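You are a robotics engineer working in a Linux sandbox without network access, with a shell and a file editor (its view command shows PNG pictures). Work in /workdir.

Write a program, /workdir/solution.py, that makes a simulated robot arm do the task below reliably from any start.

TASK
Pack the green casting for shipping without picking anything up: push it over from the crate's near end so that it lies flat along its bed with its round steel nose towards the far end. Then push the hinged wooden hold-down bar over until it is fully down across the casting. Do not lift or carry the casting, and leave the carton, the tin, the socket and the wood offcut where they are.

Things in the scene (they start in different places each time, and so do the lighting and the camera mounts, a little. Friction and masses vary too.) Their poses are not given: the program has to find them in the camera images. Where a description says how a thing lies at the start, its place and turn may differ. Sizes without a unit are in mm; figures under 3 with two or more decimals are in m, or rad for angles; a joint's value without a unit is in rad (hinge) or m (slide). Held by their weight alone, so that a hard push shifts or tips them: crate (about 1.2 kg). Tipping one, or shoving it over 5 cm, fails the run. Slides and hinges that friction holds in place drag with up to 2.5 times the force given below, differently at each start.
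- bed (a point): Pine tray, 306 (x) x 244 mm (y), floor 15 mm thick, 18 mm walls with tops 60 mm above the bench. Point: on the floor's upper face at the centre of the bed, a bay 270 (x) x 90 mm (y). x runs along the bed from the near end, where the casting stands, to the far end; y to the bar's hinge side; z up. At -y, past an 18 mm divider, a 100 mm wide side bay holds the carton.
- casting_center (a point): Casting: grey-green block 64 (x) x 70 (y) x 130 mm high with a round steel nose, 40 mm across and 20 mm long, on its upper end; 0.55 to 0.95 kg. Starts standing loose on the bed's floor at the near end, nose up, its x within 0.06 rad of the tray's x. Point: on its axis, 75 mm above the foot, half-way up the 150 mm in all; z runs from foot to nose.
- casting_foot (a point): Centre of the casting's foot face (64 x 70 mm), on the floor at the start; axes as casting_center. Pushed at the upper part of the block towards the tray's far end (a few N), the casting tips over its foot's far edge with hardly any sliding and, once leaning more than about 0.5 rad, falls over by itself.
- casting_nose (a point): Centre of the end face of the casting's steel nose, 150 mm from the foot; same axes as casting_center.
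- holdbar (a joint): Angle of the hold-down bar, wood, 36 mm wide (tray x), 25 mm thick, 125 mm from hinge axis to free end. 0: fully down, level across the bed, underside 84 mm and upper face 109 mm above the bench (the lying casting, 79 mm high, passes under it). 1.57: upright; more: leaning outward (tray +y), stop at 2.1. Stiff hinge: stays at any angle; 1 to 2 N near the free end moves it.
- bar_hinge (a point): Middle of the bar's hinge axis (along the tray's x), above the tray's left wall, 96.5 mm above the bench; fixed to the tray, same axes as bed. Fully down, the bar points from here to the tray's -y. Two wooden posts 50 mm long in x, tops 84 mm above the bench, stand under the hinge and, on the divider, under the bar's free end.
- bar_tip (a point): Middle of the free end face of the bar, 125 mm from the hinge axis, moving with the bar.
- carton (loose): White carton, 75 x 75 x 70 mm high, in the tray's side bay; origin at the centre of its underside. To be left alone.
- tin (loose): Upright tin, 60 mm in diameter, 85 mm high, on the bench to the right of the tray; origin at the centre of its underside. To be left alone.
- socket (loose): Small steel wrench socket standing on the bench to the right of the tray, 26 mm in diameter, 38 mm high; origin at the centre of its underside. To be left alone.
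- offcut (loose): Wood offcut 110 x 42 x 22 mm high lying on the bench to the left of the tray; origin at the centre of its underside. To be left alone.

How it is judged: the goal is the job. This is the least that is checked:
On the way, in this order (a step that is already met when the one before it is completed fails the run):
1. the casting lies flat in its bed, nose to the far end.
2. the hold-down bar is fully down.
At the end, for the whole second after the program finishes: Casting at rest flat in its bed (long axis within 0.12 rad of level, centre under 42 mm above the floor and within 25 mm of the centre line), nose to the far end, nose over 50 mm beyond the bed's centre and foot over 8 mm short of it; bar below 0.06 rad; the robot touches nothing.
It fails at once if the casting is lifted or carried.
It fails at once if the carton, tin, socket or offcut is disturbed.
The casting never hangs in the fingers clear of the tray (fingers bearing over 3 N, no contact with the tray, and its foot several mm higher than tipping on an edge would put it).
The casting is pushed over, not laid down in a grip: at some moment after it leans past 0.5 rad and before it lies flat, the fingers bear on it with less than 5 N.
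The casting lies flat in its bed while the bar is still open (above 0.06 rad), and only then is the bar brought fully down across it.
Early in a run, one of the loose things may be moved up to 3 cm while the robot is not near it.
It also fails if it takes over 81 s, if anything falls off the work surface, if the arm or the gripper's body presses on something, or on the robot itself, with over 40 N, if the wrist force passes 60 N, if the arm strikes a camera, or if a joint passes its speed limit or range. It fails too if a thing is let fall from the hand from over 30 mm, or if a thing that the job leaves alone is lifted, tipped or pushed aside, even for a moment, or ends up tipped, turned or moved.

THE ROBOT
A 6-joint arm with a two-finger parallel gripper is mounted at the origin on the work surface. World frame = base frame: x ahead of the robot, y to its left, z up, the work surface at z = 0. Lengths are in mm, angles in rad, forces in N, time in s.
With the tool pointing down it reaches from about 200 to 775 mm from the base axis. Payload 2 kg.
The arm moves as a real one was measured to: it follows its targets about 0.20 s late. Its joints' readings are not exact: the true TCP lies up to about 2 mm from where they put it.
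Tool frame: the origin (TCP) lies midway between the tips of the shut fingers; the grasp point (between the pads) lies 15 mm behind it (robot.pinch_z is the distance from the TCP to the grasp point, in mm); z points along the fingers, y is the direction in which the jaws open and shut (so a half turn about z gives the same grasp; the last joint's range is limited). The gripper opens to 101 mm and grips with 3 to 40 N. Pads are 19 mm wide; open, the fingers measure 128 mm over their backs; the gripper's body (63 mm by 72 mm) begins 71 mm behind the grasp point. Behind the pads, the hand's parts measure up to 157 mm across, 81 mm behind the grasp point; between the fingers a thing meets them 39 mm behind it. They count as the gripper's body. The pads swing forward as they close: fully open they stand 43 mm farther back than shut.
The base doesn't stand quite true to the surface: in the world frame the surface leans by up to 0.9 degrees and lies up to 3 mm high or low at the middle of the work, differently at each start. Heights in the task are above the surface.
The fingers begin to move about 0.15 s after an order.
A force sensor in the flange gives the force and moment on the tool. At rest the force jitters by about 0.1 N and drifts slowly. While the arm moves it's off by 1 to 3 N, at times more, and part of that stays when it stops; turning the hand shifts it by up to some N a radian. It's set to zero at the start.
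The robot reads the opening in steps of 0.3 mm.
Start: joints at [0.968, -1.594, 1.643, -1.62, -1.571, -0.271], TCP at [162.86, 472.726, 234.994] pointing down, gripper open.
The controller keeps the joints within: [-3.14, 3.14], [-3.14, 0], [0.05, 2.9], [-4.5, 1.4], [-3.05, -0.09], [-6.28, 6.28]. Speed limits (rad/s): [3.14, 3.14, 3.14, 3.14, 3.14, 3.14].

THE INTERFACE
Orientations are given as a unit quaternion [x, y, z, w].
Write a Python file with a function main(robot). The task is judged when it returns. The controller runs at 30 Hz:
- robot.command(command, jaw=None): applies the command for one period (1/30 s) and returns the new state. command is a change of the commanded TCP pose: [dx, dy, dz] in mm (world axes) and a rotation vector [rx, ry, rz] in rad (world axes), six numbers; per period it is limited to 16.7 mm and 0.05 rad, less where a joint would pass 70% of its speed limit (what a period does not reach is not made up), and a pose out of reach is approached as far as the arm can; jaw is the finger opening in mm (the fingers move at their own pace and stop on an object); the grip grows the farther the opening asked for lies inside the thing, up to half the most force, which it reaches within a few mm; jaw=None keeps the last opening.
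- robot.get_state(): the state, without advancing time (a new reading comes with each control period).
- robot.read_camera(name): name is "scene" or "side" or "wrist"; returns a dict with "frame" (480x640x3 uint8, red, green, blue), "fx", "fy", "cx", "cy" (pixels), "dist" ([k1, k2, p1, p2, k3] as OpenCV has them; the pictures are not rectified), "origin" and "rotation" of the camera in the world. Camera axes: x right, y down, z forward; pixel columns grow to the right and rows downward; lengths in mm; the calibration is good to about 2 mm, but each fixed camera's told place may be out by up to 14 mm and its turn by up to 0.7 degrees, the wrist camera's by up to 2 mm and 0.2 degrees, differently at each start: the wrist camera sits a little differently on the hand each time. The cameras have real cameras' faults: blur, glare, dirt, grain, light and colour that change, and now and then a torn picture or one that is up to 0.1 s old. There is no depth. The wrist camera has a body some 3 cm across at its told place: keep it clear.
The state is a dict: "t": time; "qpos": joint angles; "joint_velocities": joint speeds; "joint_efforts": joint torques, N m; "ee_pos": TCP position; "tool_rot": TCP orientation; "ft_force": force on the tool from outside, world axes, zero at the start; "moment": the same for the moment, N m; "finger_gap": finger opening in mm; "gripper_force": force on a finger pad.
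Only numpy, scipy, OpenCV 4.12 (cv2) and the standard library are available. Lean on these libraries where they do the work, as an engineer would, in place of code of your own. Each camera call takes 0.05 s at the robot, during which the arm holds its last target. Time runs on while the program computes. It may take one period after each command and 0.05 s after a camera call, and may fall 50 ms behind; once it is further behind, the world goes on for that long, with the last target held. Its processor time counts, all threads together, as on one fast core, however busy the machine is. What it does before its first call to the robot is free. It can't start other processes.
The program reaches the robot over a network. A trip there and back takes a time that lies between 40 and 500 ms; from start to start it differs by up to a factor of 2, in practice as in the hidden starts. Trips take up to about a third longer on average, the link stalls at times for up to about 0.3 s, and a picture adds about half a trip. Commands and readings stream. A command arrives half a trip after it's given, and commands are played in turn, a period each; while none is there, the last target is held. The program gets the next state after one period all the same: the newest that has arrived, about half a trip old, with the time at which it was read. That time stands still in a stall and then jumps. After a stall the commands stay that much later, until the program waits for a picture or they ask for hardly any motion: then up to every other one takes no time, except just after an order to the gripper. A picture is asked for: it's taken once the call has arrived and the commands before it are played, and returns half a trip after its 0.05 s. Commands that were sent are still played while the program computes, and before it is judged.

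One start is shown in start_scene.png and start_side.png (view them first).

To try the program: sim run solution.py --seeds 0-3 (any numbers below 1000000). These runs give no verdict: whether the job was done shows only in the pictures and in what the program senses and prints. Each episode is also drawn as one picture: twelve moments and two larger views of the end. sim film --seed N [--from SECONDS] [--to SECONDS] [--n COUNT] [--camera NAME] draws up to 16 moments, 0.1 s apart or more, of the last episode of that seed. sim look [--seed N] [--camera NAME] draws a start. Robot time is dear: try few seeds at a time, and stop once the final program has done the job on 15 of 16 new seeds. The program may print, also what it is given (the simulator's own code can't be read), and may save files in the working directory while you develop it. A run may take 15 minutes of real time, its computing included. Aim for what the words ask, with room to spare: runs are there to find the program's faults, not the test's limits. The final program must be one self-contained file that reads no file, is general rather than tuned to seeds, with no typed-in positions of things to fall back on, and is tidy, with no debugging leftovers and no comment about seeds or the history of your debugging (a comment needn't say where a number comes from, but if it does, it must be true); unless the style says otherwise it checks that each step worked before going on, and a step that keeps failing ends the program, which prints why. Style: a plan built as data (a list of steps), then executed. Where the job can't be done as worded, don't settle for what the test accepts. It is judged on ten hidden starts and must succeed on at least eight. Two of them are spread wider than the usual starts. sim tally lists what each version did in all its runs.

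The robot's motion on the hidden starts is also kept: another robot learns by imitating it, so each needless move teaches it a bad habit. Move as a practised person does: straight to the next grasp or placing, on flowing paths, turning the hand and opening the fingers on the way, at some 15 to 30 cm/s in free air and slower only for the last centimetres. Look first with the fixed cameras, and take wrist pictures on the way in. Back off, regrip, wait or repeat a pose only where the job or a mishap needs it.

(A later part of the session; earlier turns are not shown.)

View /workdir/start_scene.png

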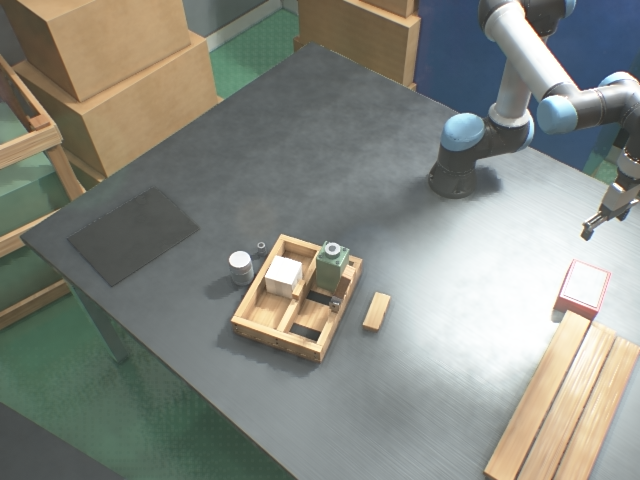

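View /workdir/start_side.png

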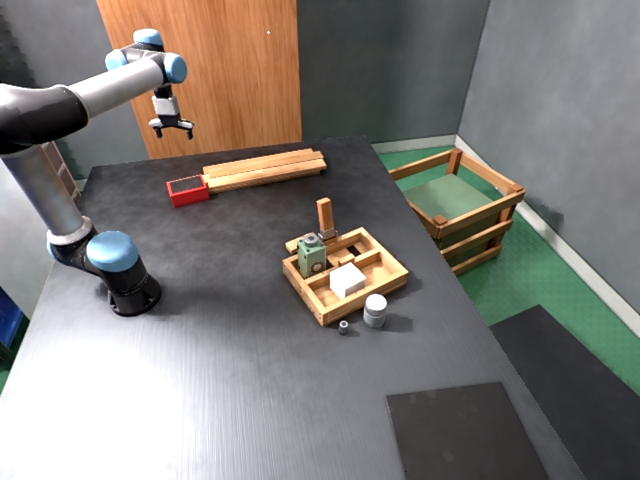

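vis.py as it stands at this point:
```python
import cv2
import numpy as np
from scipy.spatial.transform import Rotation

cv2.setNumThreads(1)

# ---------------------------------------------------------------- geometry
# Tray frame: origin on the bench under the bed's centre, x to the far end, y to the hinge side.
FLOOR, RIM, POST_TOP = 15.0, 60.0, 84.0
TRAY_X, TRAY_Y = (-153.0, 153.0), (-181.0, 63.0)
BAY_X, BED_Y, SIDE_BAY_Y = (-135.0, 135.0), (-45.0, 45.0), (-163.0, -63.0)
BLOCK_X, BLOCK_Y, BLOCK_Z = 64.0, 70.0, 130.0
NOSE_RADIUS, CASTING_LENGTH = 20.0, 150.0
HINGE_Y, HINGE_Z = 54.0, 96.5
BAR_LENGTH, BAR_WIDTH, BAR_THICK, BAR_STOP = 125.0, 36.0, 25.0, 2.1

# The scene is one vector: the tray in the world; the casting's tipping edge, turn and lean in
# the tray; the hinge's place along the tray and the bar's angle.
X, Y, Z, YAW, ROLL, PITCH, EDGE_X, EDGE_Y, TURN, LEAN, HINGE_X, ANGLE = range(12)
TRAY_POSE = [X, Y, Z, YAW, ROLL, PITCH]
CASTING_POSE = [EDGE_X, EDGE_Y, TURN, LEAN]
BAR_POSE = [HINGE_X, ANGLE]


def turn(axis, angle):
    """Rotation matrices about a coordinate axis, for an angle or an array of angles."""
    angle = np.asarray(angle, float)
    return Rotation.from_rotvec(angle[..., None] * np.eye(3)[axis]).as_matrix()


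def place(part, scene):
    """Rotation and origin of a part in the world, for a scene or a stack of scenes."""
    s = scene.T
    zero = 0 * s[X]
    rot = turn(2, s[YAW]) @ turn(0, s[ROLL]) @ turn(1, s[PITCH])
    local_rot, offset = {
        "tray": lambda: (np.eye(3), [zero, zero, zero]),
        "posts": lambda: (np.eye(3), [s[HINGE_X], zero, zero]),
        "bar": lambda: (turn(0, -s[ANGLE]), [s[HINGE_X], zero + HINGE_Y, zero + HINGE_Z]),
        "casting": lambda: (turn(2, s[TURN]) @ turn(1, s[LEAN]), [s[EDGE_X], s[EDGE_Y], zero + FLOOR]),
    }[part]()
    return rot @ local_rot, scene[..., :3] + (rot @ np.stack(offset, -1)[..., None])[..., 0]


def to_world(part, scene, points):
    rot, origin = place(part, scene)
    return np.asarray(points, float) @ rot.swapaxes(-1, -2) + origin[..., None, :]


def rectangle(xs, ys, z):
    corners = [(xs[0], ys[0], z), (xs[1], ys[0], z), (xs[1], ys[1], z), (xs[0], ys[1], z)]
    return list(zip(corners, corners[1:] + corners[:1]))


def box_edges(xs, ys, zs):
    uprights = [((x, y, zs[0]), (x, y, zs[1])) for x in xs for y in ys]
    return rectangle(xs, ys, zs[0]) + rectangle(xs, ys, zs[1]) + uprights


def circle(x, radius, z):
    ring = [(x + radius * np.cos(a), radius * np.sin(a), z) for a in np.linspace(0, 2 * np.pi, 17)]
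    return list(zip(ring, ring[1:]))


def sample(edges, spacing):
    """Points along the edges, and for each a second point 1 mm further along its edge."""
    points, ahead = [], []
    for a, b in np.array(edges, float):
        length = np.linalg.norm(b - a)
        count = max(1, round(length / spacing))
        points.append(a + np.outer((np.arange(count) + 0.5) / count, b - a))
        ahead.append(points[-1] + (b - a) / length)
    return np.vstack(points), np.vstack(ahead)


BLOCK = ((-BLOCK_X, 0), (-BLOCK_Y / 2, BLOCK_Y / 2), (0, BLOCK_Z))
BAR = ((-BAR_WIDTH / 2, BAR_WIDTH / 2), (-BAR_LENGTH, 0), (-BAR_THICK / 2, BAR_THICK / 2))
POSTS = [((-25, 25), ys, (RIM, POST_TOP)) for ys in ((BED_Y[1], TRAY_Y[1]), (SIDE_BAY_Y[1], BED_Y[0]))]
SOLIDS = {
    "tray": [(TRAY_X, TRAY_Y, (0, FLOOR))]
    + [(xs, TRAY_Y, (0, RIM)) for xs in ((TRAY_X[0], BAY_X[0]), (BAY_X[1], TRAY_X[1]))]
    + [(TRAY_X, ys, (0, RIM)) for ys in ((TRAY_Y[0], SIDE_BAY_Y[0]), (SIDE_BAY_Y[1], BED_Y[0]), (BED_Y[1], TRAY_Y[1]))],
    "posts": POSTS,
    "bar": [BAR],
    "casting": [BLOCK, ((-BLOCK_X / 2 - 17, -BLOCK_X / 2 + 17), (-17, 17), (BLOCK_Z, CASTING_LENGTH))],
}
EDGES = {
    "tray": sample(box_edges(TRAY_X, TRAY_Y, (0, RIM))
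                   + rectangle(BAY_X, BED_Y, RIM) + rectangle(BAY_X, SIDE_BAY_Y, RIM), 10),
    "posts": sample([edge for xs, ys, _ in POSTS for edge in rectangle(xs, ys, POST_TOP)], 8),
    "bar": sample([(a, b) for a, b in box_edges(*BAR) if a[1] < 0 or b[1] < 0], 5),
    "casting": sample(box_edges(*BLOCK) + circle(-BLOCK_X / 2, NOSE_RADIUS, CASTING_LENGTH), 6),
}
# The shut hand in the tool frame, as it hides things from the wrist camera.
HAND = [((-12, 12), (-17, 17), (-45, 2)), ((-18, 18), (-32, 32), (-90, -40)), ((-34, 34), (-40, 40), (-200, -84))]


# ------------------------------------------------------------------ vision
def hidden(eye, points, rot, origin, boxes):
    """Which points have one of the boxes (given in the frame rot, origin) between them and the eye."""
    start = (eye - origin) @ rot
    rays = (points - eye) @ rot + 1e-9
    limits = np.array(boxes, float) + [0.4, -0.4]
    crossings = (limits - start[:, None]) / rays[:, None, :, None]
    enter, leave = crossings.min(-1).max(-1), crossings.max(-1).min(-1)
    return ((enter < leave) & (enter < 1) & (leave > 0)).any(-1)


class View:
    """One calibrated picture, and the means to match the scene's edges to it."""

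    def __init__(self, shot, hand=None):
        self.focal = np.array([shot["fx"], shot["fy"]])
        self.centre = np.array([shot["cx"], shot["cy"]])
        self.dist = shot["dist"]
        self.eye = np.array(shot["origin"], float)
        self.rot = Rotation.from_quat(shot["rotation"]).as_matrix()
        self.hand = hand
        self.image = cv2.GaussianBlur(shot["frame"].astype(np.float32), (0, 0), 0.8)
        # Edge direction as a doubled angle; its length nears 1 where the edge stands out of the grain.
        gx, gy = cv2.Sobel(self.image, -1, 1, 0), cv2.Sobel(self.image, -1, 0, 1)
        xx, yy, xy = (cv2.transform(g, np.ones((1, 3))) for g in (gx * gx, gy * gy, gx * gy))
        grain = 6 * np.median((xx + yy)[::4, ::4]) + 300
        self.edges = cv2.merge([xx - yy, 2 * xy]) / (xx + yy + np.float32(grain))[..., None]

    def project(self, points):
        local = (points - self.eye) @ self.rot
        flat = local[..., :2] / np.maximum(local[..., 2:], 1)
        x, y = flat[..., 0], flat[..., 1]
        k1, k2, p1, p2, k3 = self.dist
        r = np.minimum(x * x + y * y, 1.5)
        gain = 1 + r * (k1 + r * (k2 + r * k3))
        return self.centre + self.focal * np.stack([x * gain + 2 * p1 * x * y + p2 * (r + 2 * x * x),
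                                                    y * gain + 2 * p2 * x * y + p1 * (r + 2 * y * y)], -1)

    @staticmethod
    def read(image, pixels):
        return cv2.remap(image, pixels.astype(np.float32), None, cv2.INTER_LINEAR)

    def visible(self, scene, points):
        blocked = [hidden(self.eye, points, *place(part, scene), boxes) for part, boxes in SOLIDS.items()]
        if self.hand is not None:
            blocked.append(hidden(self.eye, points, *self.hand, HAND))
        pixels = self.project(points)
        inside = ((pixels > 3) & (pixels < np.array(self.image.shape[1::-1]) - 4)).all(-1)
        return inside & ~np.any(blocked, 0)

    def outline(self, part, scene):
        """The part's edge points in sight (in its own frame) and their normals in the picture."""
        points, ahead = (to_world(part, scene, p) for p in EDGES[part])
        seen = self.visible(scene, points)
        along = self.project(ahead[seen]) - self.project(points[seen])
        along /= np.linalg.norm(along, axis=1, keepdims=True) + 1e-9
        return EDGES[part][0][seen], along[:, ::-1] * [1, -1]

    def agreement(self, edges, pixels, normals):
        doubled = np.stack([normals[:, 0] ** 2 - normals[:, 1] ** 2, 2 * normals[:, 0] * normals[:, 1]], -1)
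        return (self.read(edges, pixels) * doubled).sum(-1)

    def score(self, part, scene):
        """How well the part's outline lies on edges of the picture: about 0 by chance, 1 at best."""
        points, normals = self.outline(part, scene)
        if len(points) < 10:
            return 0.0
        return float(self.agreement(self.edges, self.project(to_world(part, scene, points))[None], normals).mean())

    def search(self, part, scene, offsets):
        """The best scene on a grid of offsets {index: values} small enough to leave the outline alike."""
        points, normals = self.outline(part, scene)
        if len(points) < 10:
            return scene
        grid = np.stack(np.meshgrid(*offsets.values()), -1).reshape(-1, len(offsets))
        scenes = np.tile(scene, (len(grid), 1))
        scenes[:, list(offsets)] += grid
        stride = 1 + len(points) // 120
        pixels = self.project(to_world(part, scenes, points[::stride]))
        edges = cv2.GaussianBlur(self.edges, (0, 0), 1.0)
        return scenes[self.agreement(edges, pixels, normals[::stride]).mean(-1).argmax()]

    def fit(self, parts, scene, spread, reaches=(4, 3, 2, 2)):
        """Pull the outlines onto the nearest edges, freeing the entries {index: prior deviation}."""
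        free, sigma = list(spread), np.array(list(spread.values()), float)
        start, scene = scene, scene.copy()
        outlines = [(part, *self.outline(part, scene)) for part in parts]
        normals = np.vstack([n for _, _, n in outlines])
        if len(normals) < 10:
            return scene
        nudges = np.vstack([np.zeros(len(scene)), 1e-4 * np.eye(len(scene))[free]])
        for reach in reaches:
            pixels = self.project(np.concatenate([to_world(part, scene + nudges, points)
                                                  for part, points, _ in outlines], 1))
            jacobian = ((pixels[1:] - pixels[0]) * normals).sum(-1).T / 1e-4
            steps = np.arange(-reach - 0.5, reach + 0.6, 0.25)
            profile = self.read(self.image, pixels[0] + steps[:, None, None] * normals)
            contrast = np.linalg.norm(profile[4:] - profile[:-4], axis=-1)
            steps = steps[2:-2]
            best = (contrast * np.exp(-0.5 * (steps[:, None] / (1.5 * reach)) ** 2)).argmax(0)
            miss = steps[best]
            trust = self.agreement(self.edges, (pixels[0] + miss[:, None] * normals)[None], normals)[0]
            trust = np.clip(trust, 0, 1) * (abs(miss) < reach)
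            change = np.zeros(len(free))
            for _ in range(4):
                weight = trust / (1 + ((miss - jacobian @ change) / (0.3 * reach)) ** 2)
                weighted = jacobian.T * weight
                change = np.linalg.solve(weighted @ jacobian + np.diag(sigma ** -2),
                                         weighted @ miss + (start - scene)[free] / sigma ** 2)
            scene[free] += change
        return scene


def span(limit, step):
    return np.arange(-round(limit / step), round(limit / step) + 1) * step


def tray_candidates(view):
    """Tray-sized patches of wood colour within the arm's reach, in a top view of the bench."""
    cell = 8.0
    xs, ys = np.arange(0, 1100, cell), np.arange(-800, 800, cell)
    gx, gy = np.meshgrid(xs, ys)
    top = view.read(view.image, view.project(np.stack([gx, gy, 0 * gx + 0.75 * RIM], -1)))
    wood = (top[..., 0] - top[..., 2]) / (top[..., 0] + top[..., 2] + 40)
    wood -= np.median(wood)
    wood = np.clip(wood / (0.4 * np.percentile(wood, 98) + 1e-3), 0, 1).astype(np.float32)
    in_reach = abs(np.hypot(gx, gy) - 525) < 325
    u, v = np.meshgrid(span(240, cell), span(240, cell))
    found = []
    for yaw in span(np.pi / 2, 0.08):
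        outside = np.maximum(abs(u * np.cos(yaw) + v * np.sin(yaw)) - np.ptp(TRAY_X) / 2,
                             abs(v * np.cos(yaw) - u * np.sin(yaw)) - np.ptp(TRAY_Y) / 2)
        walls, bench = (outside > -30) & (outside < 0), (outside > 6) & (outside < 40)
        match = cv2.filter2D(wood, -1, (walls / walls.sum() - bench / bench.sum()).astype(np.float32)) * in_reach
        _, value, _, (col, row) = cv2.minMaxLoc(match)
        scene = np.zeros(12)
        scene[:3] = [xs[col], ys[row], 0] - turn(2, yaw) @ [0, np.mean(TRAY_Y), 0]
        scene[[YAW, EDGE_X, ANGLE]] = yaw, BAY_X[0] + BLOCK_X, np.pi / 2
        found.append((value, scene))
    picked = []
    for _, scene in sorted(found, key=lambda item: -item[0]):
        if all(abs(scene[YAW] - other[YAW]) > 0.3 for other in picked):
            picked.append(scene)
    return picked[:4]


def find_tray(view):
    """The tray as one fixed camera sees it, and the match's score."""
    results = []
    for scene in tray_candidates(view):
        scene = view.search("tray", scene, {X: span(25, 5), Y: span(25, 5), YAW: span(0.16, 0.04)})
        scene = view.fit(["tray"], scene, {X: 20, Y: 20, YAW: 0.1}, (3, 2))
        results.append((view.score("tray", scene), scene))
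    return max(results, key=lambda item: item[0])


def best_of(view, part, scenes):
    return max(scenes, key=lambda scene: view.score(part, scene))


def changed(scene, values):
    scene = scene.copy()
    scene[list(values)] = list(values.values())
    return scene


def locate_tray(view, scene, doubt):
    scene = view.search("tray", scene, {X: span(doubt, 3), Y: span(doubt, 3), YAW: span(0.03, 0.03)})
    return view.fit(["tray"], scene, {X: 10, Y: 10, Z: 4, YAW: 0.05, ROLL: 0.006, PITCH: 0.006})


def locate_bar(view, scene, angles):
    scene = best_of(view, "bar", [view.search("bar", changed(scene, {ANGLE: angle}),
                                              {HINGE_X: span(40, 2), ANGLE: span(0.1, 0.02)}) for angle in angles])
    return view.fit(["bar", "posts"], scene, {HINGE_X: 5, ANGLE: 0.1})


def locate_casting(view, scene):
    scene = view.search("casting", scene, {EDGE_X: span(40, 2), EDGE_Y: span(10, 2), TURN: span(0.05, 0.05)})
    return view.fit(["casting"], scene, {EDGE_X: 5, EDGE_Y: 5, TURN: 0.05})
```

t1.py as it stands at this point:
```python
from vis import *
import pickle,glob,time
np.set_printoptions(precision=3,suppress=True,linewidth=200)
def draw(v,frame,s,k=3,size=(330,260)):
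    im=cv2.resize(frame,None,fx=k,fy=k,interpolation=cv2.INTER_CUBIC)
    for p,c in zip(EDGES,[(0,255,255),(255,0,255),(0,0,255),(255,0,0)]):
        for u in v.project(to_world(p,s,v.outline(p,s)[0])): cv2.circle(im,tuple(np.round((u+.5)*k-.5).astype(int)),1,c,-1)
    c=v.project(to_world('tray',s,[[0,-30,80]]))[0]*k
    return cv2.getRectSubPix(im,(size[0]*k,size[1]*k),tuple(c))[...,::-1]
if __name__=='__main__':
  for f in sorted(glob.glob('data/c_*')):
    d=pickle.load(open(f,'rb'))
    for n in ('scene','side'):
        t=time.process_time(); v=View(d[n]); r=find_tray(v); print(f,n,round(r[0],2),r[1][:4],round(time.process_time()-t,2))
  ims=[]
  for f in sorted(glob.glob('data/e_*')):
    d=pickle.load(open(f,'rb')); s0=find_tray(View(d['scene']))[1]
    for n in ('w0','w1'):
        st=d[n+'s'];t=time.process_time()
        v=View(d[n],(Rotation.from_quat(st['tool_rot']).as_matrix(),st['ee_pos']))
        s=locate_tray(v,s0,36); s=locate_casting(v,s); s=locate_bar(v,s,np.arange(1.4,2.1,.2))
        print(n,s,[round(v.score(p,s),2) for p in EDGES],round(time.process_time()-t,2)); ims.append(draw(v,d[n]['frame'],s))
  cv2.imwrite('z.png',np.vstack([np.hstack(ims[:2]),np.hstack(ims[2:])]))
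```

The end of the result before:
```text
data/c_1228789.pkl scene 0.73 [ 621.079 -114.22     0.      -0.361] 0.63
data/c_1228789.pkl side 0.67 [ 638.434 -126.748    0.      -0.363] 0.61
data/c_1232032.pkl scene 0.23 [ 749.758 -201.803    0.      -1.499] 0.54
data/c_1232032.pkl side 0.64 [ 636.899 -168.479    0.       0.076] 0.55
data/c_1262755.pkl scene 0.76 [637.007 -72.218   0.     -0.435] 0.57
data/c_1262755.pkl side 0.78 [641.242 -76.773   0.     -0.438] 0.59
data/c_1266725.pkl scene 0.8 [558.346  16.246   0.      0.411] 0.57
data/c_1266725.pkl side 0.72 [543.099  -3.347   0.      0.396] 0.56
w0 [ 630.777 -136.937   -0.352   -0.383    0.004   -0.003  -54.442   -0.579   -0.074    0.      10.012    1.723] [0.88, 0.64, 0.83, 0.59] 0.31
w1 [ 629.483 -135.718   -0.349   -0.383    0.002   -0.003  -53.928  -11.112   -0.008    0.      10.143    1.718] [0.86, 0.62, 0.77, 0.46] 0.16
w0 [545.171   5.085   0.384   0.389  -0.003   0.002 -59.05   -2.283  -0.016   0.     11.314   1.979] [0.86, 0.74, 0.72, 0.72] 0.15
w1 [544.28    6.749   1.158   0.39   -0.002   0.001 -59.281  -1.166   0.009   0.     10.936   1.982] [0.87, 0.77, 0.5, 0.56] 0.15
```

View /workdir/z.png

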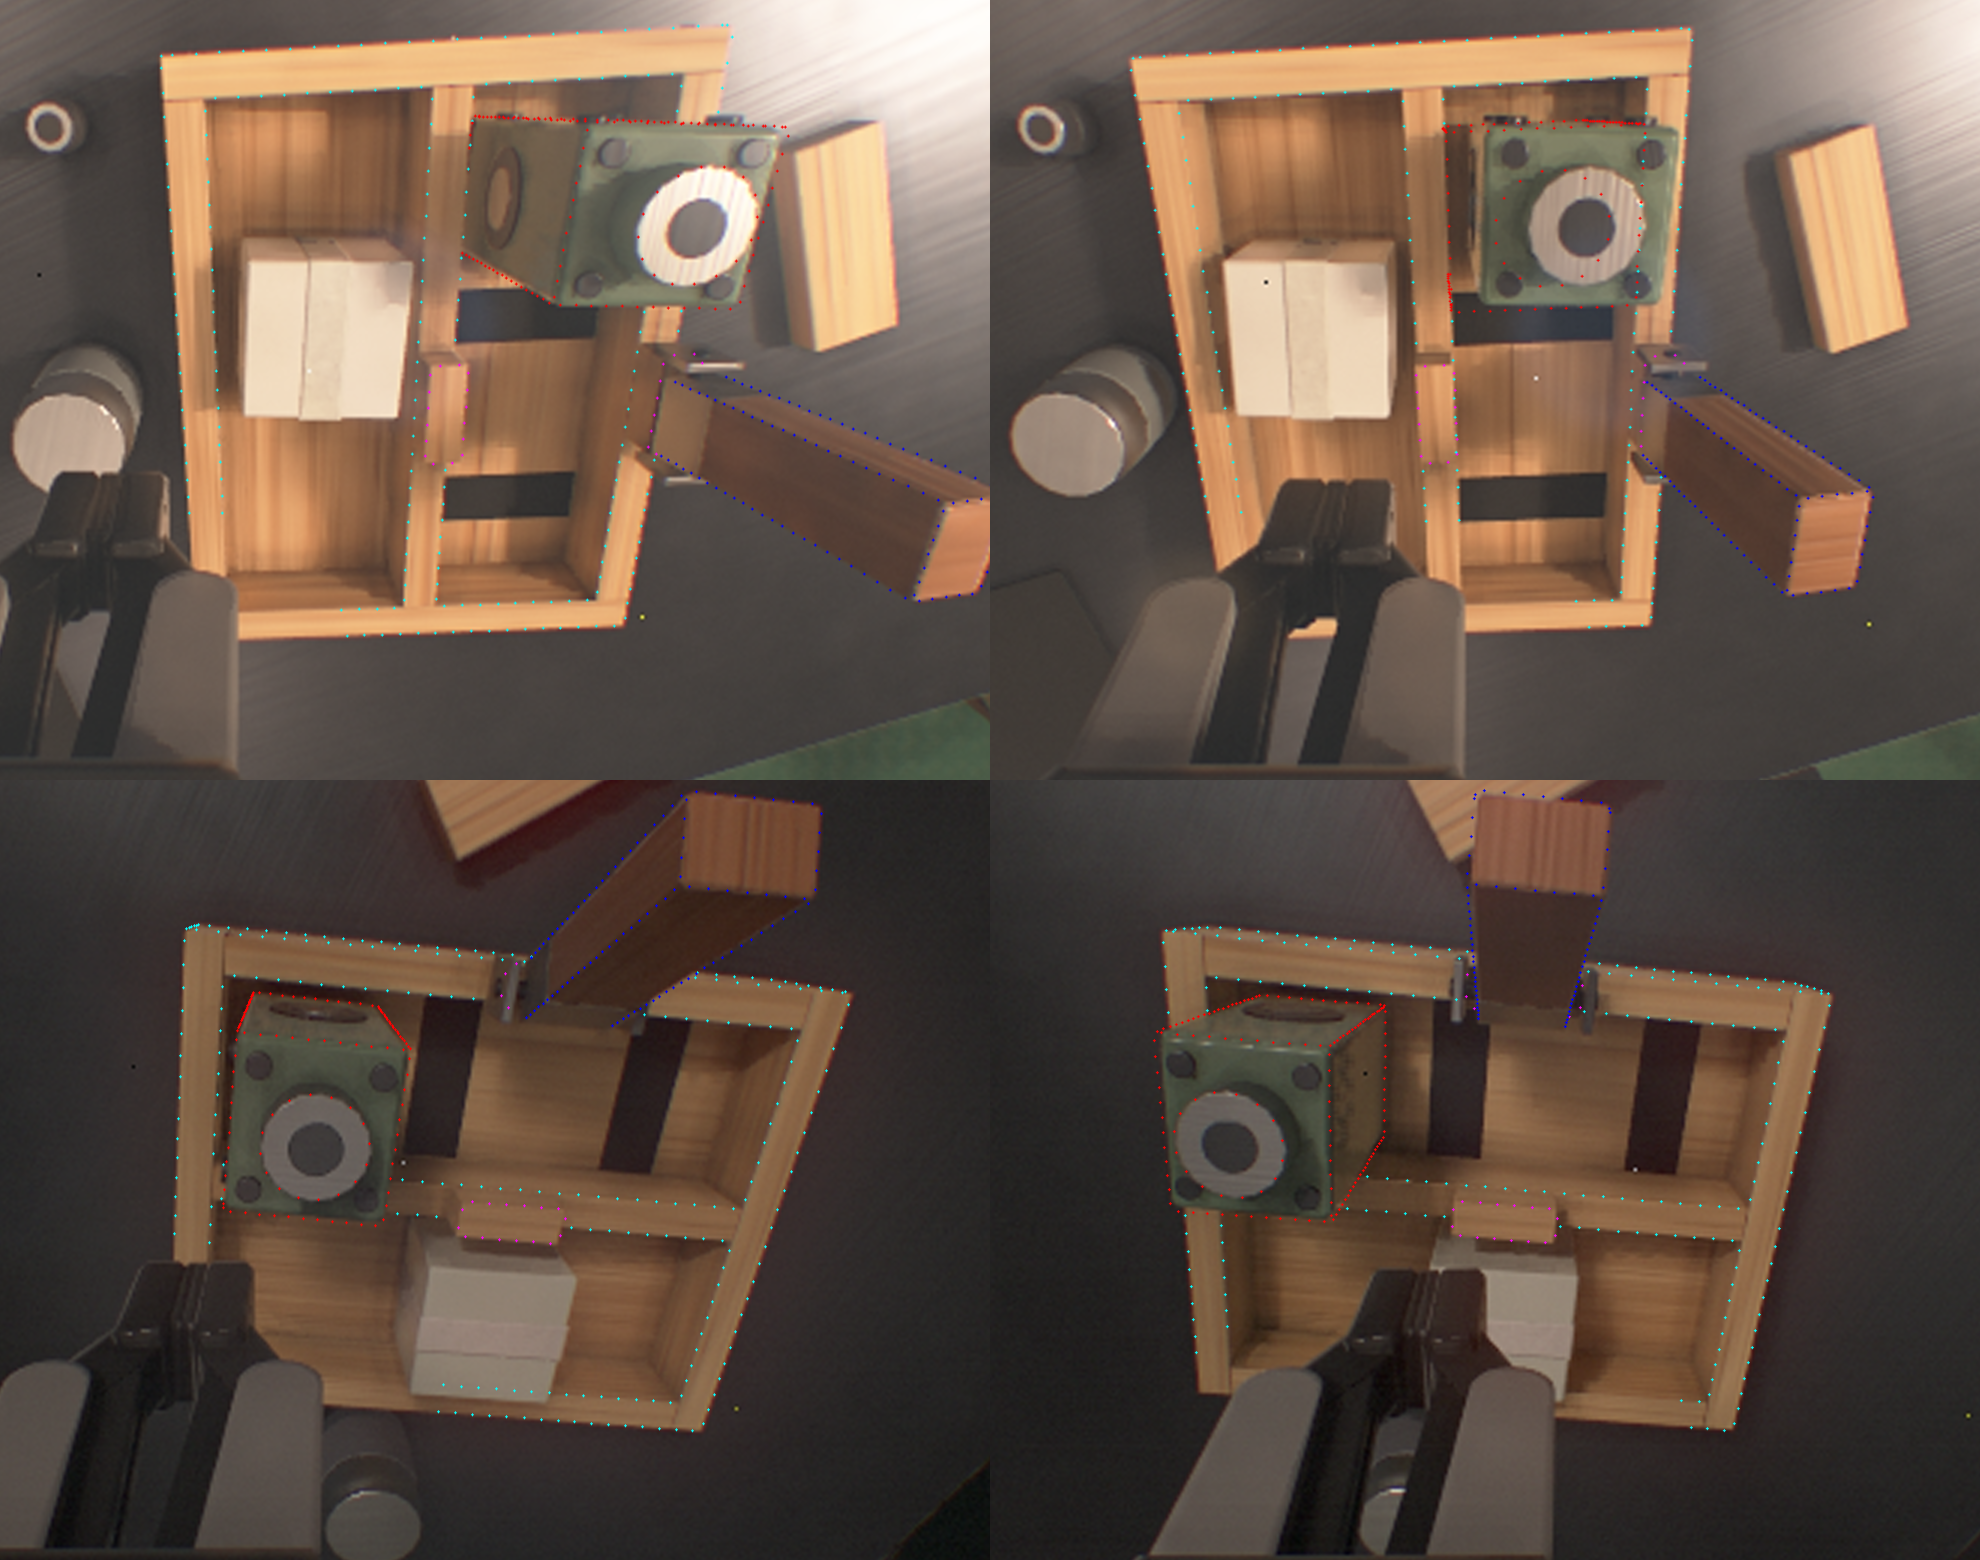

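```bash
cd /workdir; cat > t2.py <<'E'
from vis import *
import pickle
d=pickle.load(open('data/c_1232032.pkl','rb')); view=View(d['scene'])
for s in tray_candidates(view): print(s[:4])
cell=8.
xs, ys = np.arange(0, 1100, cell), np.arange(-800, 800, cell)
gx, gy = np.meshgrid(xs, ys)
top = view.read(view.image, view.project(np.stack([gx, gy, 0 * gx + 0.75 * RIM], -1)))
wood = (top[..., 0] - top[..., 2]) / (top[..., 0] + top[..., 2] + 40)
wood -= np.median(wood)
wood = np.clip(wood / (0.4 * np.percentile(wood, 98) + 1e-3), 0, 1)
cv2.imwrite('z.png',cv2.resize(np.hstack([top[...,::-1],np.dstack([wood*255]*3)]),None,fx=4,fy=4))
E
python3 t2.py; rm pics/look*; for s in $(seq 4 23); do sim look --seed $s --camera wrist; done > l.txt; python3 -c "
import cv2,numpy as np
L=[cv2.resize(cv2.imread(l.split()[-1]),None,fx=.6,fy=.6,interpolation=cv2.INTER_NEAREST) for l in open('l.txt')]
cv2.imwrite('z2.png',np.vstack([np.hstack(L[k:k+5]) for k in range(0,20,5)]))"
```

View /workdir/z.png

View /workdir/z2.png

```text
[4.51285033e+02 6.42811301e+02 0.00000000e+00 8.00000000e-02]
[ 762.92389849 -205.00430539    0.           -1.52      ]
[ 645.02515742 -209.72277182    0.            1.6       ]
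[3.77024318e+02 6.22342599e+02 0.00000000e+00 4.00000000e-01]
[ WARN:0@1.489] global loadsave.cpp:1063 imwrite_ Unsupported depth image for selected encoder is fallbacked to CV_8U.
```

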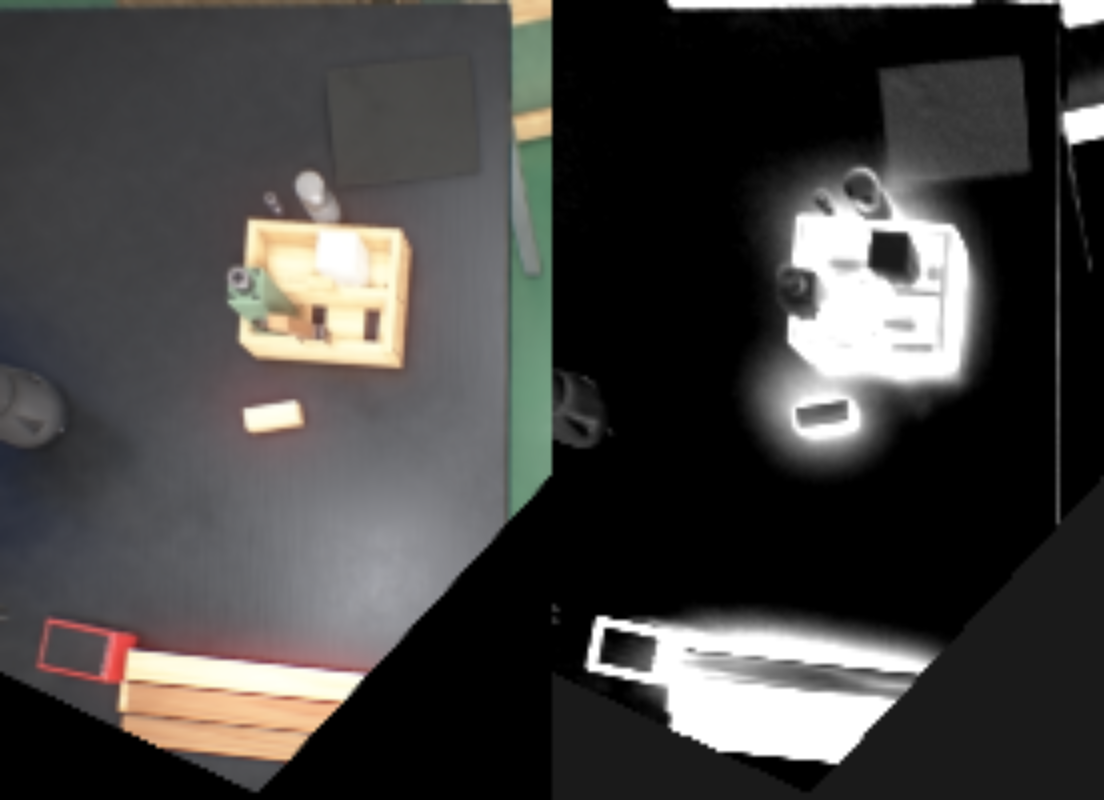

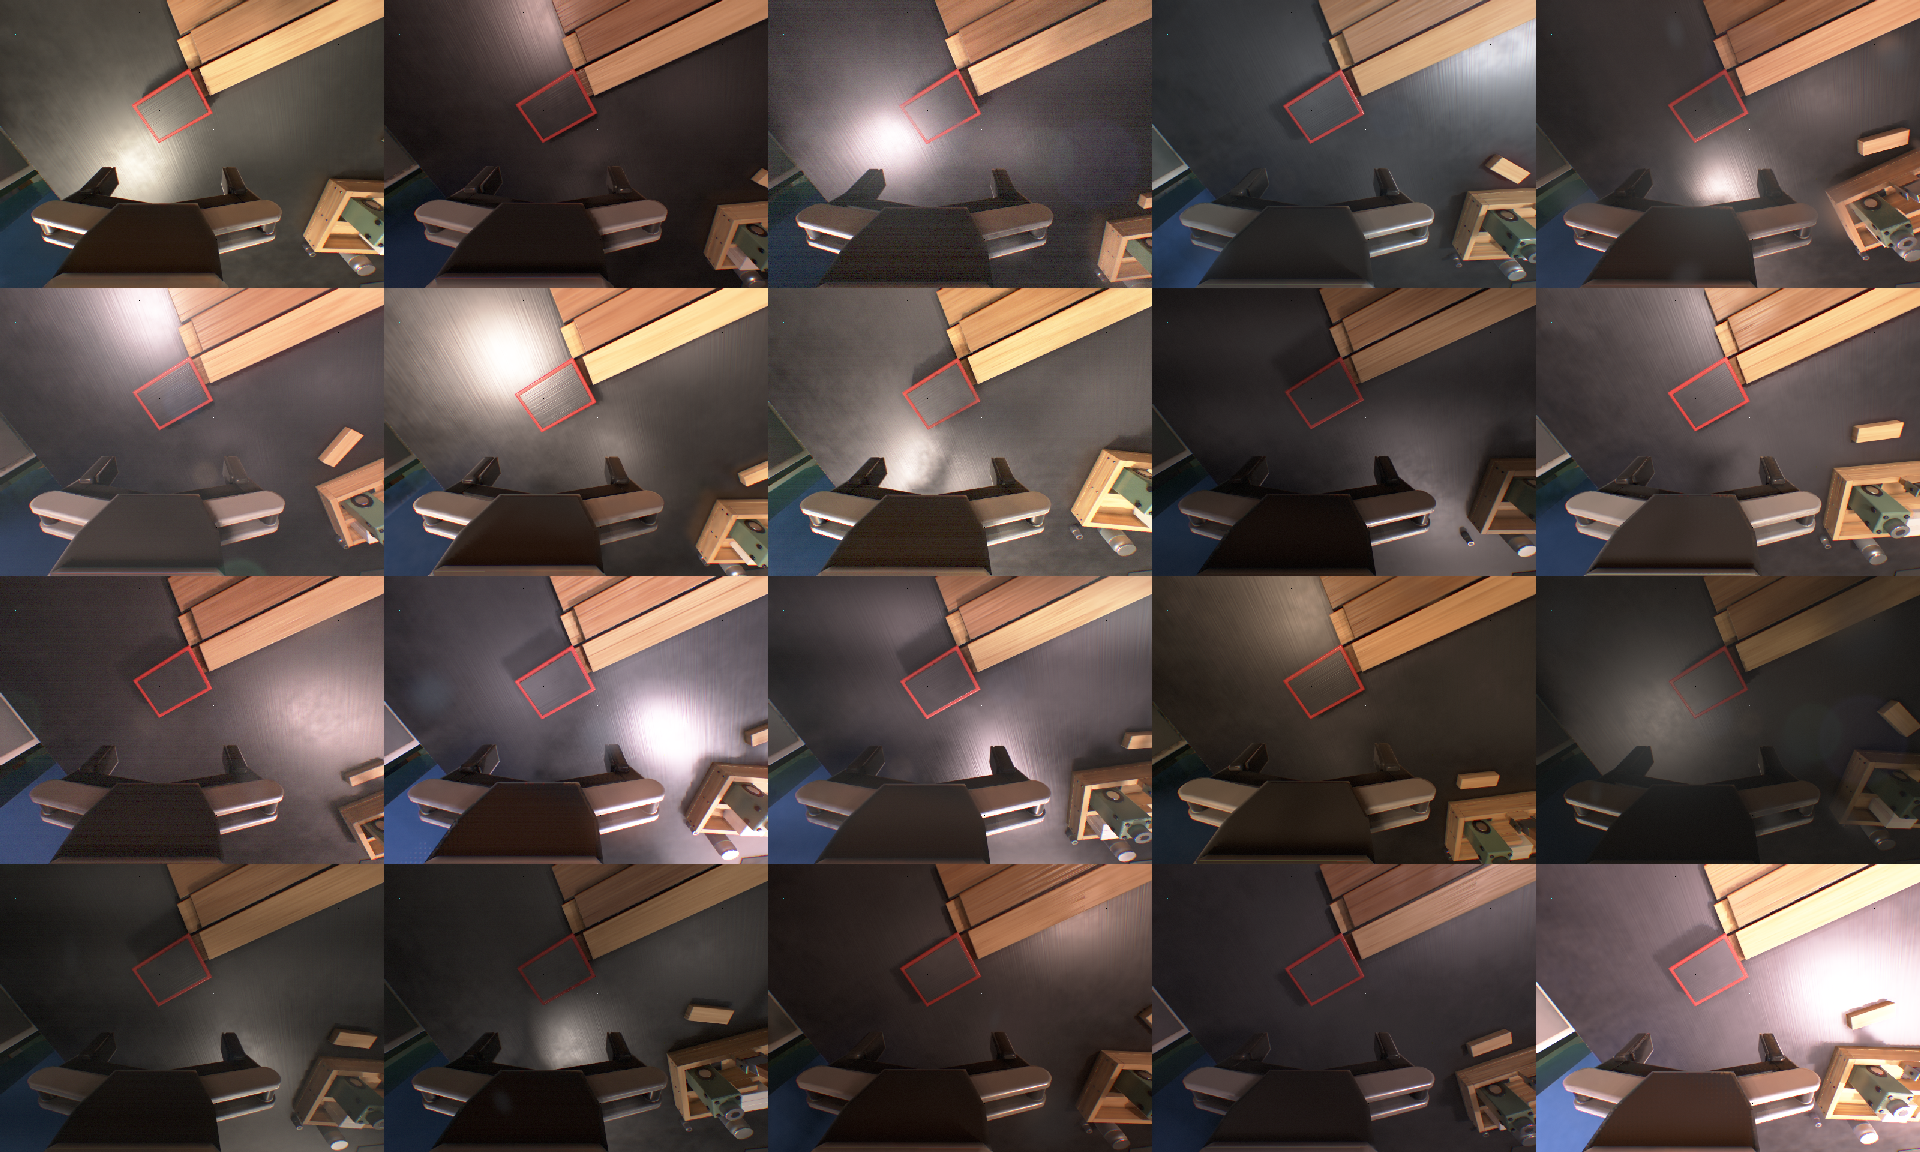

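```bash
cd /workdir; python3 - <<'E'
s=open('vis.py').read()
a=s.index('def tray_candidates'); b=s.index('def best_of')
s=s[:a]+'''def tray_candidates(view):
    """Places within the arm's reach where a top view at rim height shows the rim's pattern of lines."""
    cell, size = 4.0, 330
    centre, middle = np.array([WORK_RADIUS, 0.0]), (size - 1) / 2
    gx, gy = np.meshgrid(*[(np.arange(size) - middle) * cell] * 2)
    top = view.read(view.image, view.project(np.stack([gx + centre[0], gy + centre[1], 0 * gx + RIM], -1)))
    edges = edge_directions(top)

    def lines(strength, axis, places, extent):
        length = round(np.ptp(extent) / cell)
        mean = cv2.blur(strength, (length, 1) if axis == 0 else (1, length))
        mean = np.roll(mean, -round(np.mean(extent) / cell), 1 - axis)
        return sum(np.roll(mean, -round(p / cell), axis) for p in places) / len(places)

    found = []
    for yaw in span(np.pi / 2, 0.03):
        rot = turn(2, yaw)[:2, :2]
        across = cv2.warpAffine(cv2.transform(edges, np.array([[np.cos(2 * yaw), np.sin(2 * yaw)]])),
                                np.c_[rot, middle - rot @ [middle, middle]], (size, size),
                                flags=cv2.INTER_LINEAR | cv2.WARP_INVERSE_MAP)
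        match = np.minimum(lines(across, 1, TRAY_X + BAY_X, TRAY_Y),
                           lines(-across, 0, TRAY_Y + BED_Y + SIDE_BAY_Y, TRAY_X))
        _, value, _, spot = cv2.minMaxLoc(match)
        x, y = centre + rot @ (np.array(spot) - middle) * cell
        found.append((value, changed(np.zeros(12), {X: x, Y: y, YAW: yaw, EDGE_X: BAY_X[0] + BLOCK_X,
                                                    ANGLE: np.pi / 2})))
    picked = []
    for _, scene in sorted(found, key=lambda item: -item[0]):
        if all(abs(scene[YAW] - other[YAW]) > 0.15 for other in picked):
            picked.append(scene)
    return picked[:4]


def find_tray(view):
    """The tray as one fixed camera sees it, and the match's score."""
    results = []
    for scene in tray_candidates(view):
        scene = view.search("tray", scene, {X: span(32, 4), Y: span(32, 4)})
        scene = view.fit(["tray"], scene, {X: 20, Y: 20, YAW: 0.1}, (3, 2))
        results.append((view.score("tray", scene), scene))
    return max(results, key=lambda item: item[0])


'''+s[b:]
a=s.index('        self.image = cv2.Gauss'); b=s.index('    def project')
s=s[:a]+'''        frame = shot["frame"].astype(np.float32)
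        self.image = cv2.GaussianBlur(frame * np.float32(200 / (np.percentile(frame[::8, ::8], 97) + 1)), (0, 0), 0.8)
        self.edges = edge_directions(self.image)
        self.wide_edges = cv2.GaussianBlur(self.edges, (0, 0), 1.0)

'''+s[b:]
s=s.replace('''class View:''','''def edge_directions(image):
    """Each pixel's edge direction as a doubled-angle vector, nearing length 1 where it stands out of the grain."""
    gx, gy = cv2.Sobel(image, -1, 1, 0), cv2.Sobel(image, -1, 0, 1)
    xx, yy, xy = (cv2.transform(g, np.ones((1, 3))) for g in (gx * gx, gy * gy, gx * gy))
    grain = np.float32(6 * np.median((xx + yy)[::4, ::4]) + 300)
    return cv2.merge([xx - yy, 2 * xy]) / (xx + yy + grain)[..., None]


class View:''')
s=s.replace('''        edges = cv2.GaussianBlur(self.edges, (0, 0), 1.0)
''','').replace("self.agreement(edges, pixels, normals[::stride])","self.agreement(self.wide_edges, pixels, normals[::stride])")
s=s.replace('''        along /= np.linalg.norm(along, axis=1, keepdims=True) + 1e-9
''','''        sight = points - self.eye
        end_on = abs(((ahead - points) * sight).sum(-1)) > 0.93 * np.linalg.norm(sight, axis=1)
        seen = self.visible(scene, points) & ~end_on
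        along = self.project(ahead[seen]) - self.project(points[seen])
        along /= np.linalg.norm(along, axis=1, keepdims=True) + 1e-9
''').replace('''        seen = self.visible(scene, points)
        along = self.project(ahead[seen]) - self.project(points[seen])
''','')
s=s.replace("BLOCK = ((-BLOCK_X, 0), (-BLOCK_Y / 2, BLOCK_Y / 2), (0, BLOCK_Z))","# The block's rounded edges show about 1 mm inside its nominal size.\nBLOCK = ((1 - BLOCK_X, -1), (1 - BLOCK_Y / 2, BLOCK_Y / 2 - 1), (1, BLOCK_Z - 1))")
s=s.replace("HINGE_Y, HINGE_Z =","WORK_RADIUS = 490.0\nHINGE_Y, HINGE_Z =")
a=s.index('def locate_casting')
s=s[:a]+'''def locate_casting(view, scene, lean, places):
    grid = {EDGE_X: span(10, 2), EDGE_Y: span(10, 2), TURN: span(0.05, 0.05)}
    scene = best_of(view, "casting", [view.search("casting", changed(scene, {EDGE_X: x, EDGE_Y: 0, TURN: 0, LEAN: lean}),
                                                  grid) for x in places])
    return view.fit(["casting"], scene, {EDGE_X: 5, EDGE_Y: 5, TURN: 0.05}, (3, 2, 2))
'''
open('vis.py','w').write(s)
E
sed -i 's/locate_casting(v,s)/locate_casting(v,s,0,[-65,-45,-25])/' t1.py; OPENBLAS_NUM_THREADS=1 python3 t1.py
for s in $(seq 4 43); do sim look --seed $s;sim look --seed $s --camera side; done > l.txt
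cat > t3.py <<'E'
from t1 import *
d=pickle.load(open('data/c_1266725.pkl','rb'))
F=[l.split()[-1] for l in open('l.txt')]
for i in range(0,len(F),2):
    o=[]
    for n,f in zip(('scene','side'),F[i:i+2]):
        r=find_tray(View({**d[n],'frame':cv2.imread(f)[...,::-1]})); o.append((round(r[0],2),r[1][[0,1,3]]))
    print(4+i//2,o)
E
OPENBLAS_NUM_THREADS=1 python3 t3.py
```

```text
data/c_1228789.pkl scene 0.73 [ 621.024 -114.332    0.      -0.361] 0.44
data/c_1228789.pkl side 0.66 [ 638.443 -126.777    0.      -0.363] 0.42
data/c_1232032.pkl scene 0.76 [ 637.761 -164.319    0.       0.072] 0.43
data/c_1232032.pkl side 0.64 [ 636.877 -168.462    0.       0.076] 0.44
data/c_1262755.pkl scene 0.75 [636.949 -72.173   0.     -0.434] 0.51
data/c_1262755.pkl side 0.78 [641.275 -76.73    0.     -0.438] 0.51
data/c_1266725.pkl scene 0.8 [558.36   16.242   0.      0.411] 0.52
data/c_1266725.pkl side 0.72 [542.95   -3.069   0.      0.396] 0.5
w0 [ 630.755 -136.947   -0.426   -0.383    0.003   -0.003  -54.239    0.344   -0.043    0.      10.053    1.724] [0.88, 0.63, 0.81, 0.73] 0.17
w1 [ 629.526 -135.736   -0.412   -0.383    0.003   -0.003  -54.098   -0.395   -0.045    0.      10.106    1.718] [0.9, 0.61, 0.76, 0.8] 0.16
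w0 [545.091   5.117   0.516   0.388  -0.003   0.002 -58.963  -1.762  -0.014   0.     11.233   1.979] [0.87, 0.77, 0.75, 0.82] 0.22
w1 [544.264   6.762   1.189   0.39   -0.002   0.002 -59.242  -1.272  -0.007   0.     11.067   1.983] [0.88, 0.78, 0.68, 0.73] 0.2
4 [(0.57, array([691.782,  57.38 ,  -0.372])), (0.66, array([602.052,  52.941,  -0.318]))]
5 [(0.49, array([693.871, -33.785,  -0.191])), (0.47, array([666.105, -76.626,  -0.191]))]
6 [(0.61, array([ 726.162, -115.966,   -0.108])), (0.8, array([ 674.96 , -126.403,   -0.097]))]
7 [(0.86, array([629.589,  32.458,  -0.226])), (0.71, array([602.054,  30.98 ,  -0.202]))]
8 [(0.61, array([604.414, 132.754,   0.263])), (0.34, array([1045.681,  211.769,    0.276]))]
9 [(0.78, array([684.222,  51.318,   0.253])), (0.72, array([610.585,  42.626,   0.283]))]
10 [(0.78, array([671.289, -78.118,  -0.346])), (0.7, array([624.285, -77.083,  -0.315]))]
11 [(0.77, array([662.76 ,  77.898,  -0.407])), (0.34, array([1049.087,  257.042,    0.336]))]
12 [(0.78, array([699.005,  60.856,  -0.281])), (0.5, array([1091.341,  264.867,    0.339]))]
13 [(0.82, array([595.775,  72.178,  -0.193])), (0.71, array([544.429, 100.979,  -0.209]))]
14 [(0.59, array([ 741.32 , -117.092,    0.321])), (0.32, array([1040.76 ,  230.315,    0.34 ]))]
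15 [(0.84, array([681.714,   8.986,  -0.382])), (0.68, array([602.673, -21.498,  -0.409]))]
16 [(0.68, array([619.068,  15.982,  -0.135])), (0.34, array([1133.118,  187.367,    0.248]))]
17 [(0.74, array([588.369, -71.258,  -0.112])), (0.59, array([ 558.194, -109.392,   -0.132]))]
18 [(0.58, array([641.48 ,  73.027,  -0.346])), (0.75, array([567.145,  71.107,  -0.342]))]
19 [(0.76, array([638.79 ,  -2.978,  -0.376])), (0.65, array([598.721, -38.824,  -0.425]))]
20 [(0.74, array([557.962,  86.654,   0.025])), (0.72, array([522.261,  82.138,   0.023]))]
21 [(0.81, array([659.684,  -8.817,  -0.33 ])), (0.51, array([613.498,  13.862,  -0.342]))]
22 [(0.79, array([605.836,   3.891,   0.14 ])), (0.66, array([575.813, -12.115,   0.105]))]
23 [(0.81, array([589.922,  44.753,  -0.311])), (0.67, array([557.481,  53.191,  -0.371]))]
24 [(0.77, array([706.675,   7.016,  -0.032])), (0.73, array([683.203,   4.575,  -0.006]))]
25 [(0.73, array([ 672.511, -201.917,   -0.139])), (0.7, array([ 612.599, -210.676,   -0.084]))]
26 [(0.7, array([582.25 ,   1.848,   0.159])), (0.7, array([504.001, -31.349,   0.208]))]
27 [(0.55, array([641.46 , -53.999,  -0.157])), (0.7, array([582.91 , -86.03 ,  -0.149]))]
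28 [(0.76, array([618.714, 191.855,  -0.436])), (0.57, array([546.71 , 203.695,  -0.411]))]
29 [(0.63, array([633.094, -59.768,  -0.18 ])), (0.46, array([593.287, -59.341,  -0.188]))]
30 [(0.71, array([726.938, -59.235,   0.085])), (0.64, array([ 676.634, -112.209,    0.062]))]
31 [(0.76, array([574.542, -45.517,  -0.002])), (0.35, array([1074.992,  179.312,    0.391]))]
32 [(0.78, array([583.05 ,  39.807,  -0.129])), (0.64, array([549.242,  32.202,  -0.18 ]))]
33 [(0.64, array([558.663, -31.125,  -0.211])), (0.77, array([533.21 , -40.869,  -0.242]))]
34 [(0.68, array([670.008,  93.515,   0.146])), (0.36, array([1063.22 ,  245.574,    0.273]))]
35 [(0.78, array([727.342, -80.64 ,   0.422])), (0.72, array([669.821, -81.9  ,   0.402]))]
36 [(0.73, array([618.437, -98.865,  -0.056])), (0.63, array([ 546.153, -123.267,   -0.1  ]))]
37 [(0.78, array([621.309,  81.627,   0.2  ])), (0.77, array([549.528, 100.98 ,   0.221]))]
38 [(0.12, array([-54.446, -91.906,  -0.106])), (0.49, array([1053.782,  255.177,    0.313]))]
39 [(0.79, array([614.125, -73.017,  -0.154])), (0.66, array([ 589.321, -100.87 ,   -0.164]))]
40 [(0.76, array([613.898,  90.679,  -0.402])), (0.69, array([538.105,  58.174,  -0.4  ]))]
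41 [(0.83, array([744.451,  -8.666,   0.29 ])), (0.79, array([698.43 , -26.975,   0.303]))]
42 [(0.78, array([537.889, -64.07 ,   0.185])), (0.54, array([489.966, -80.087,   0.201]))]
43 [(0.77, array([ 691.123, -161.213,    0.32 ])), (0.8, array([ 671.869, -189.371,    0.295]))]
```

```bash
cd /workdir; python3 - <<'E'
s=open('vis.py').read()
s=s.replace("    edges = edge_directions(top)\n","    edges = edge_directions(top)\n    in_reach = (abs(np.hypot(gx + centre[0], gy + centre[1]) - WORK_RADIUS) < WORK_SPREAD).astype(np.uint8)\n")
a=s.index("        across = cv2.warpAffine"); b=s.index("        match = np.minimum")
s=s[:a]+'''        across, allowed = (cv2.warpAffine(image, np.c_[rot, middle - rot @ [middle, middle]], (size, size),
                                          flags=cv2.INTER_LINEAR | cv2.WARP_INVERSE_MAP)
                           for image in (cv2.transform(edges, np.array([[np.cos(2 * yaw), np.sin(2 * yaw)]])), in_reach))
'''+s[b:]
s=s.replace("cv2.minMaxLoc(match)","cv2.minMaxLoc(match, allowed)").replace("WORK_RADIUS = 490.0","WORK_RADIUS, WORK_SPREAD = 580.0, 300.0").replace("cell, size = 4.0, 330","cell, size = 4.0, 300")
open('vis.py','w').write(s)
import cv2,numpy as np
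F=[l.split()[-1] for l in open('l.txt')]
cv2.imwrite('z.png',np.vstack([np.hstack([cv2.imread(F[2*(k-4)+j]) for k in (38,8,34)]) for j in (0,1)]))
E
OPENBLAS_NUM_THREADS=1 python3 t3.py | grep -E '\(0\.[0-4]'
```

View /workdir/z.png

```text
5 [(0.5, array([693.841, -32.64 ,  -0.189])), (0.48, array([665.989, -76.659,  -0.193]))]
11 [(0.77, array([662.693,  77.873,  -0.407])), (0.33, array([552.003,  21.622,   1.186]))]
14 [(0.58, array([ 741.133, -117.085,    0.321])), (0.15, array([ 571.55 , -607.794,   -1.592]))]
16 [(0.68, array([619.101,  15.927,  -0.136])), (0.48, array([577.362,  43.993,  -0.096]))]
29 [(0.63, array([633.179, -59.778,  -0.181])), (0.46, array([593.376, -59.461,  -0.189]))]
31 [(0.76, array([574.453, -45.401,  -0.002])), (0.13, array([241.129, 533.477,  -1.323]))]
34 [(0.69, array([669.979,  93.462,   0.145])), (0.23, array([636.366,  23.396,  -1.379]))]
38 [(0.4, array([691.206, -59.989,   0.173])), (0.64, array([610.073, -89.829,   0.155]))]
```

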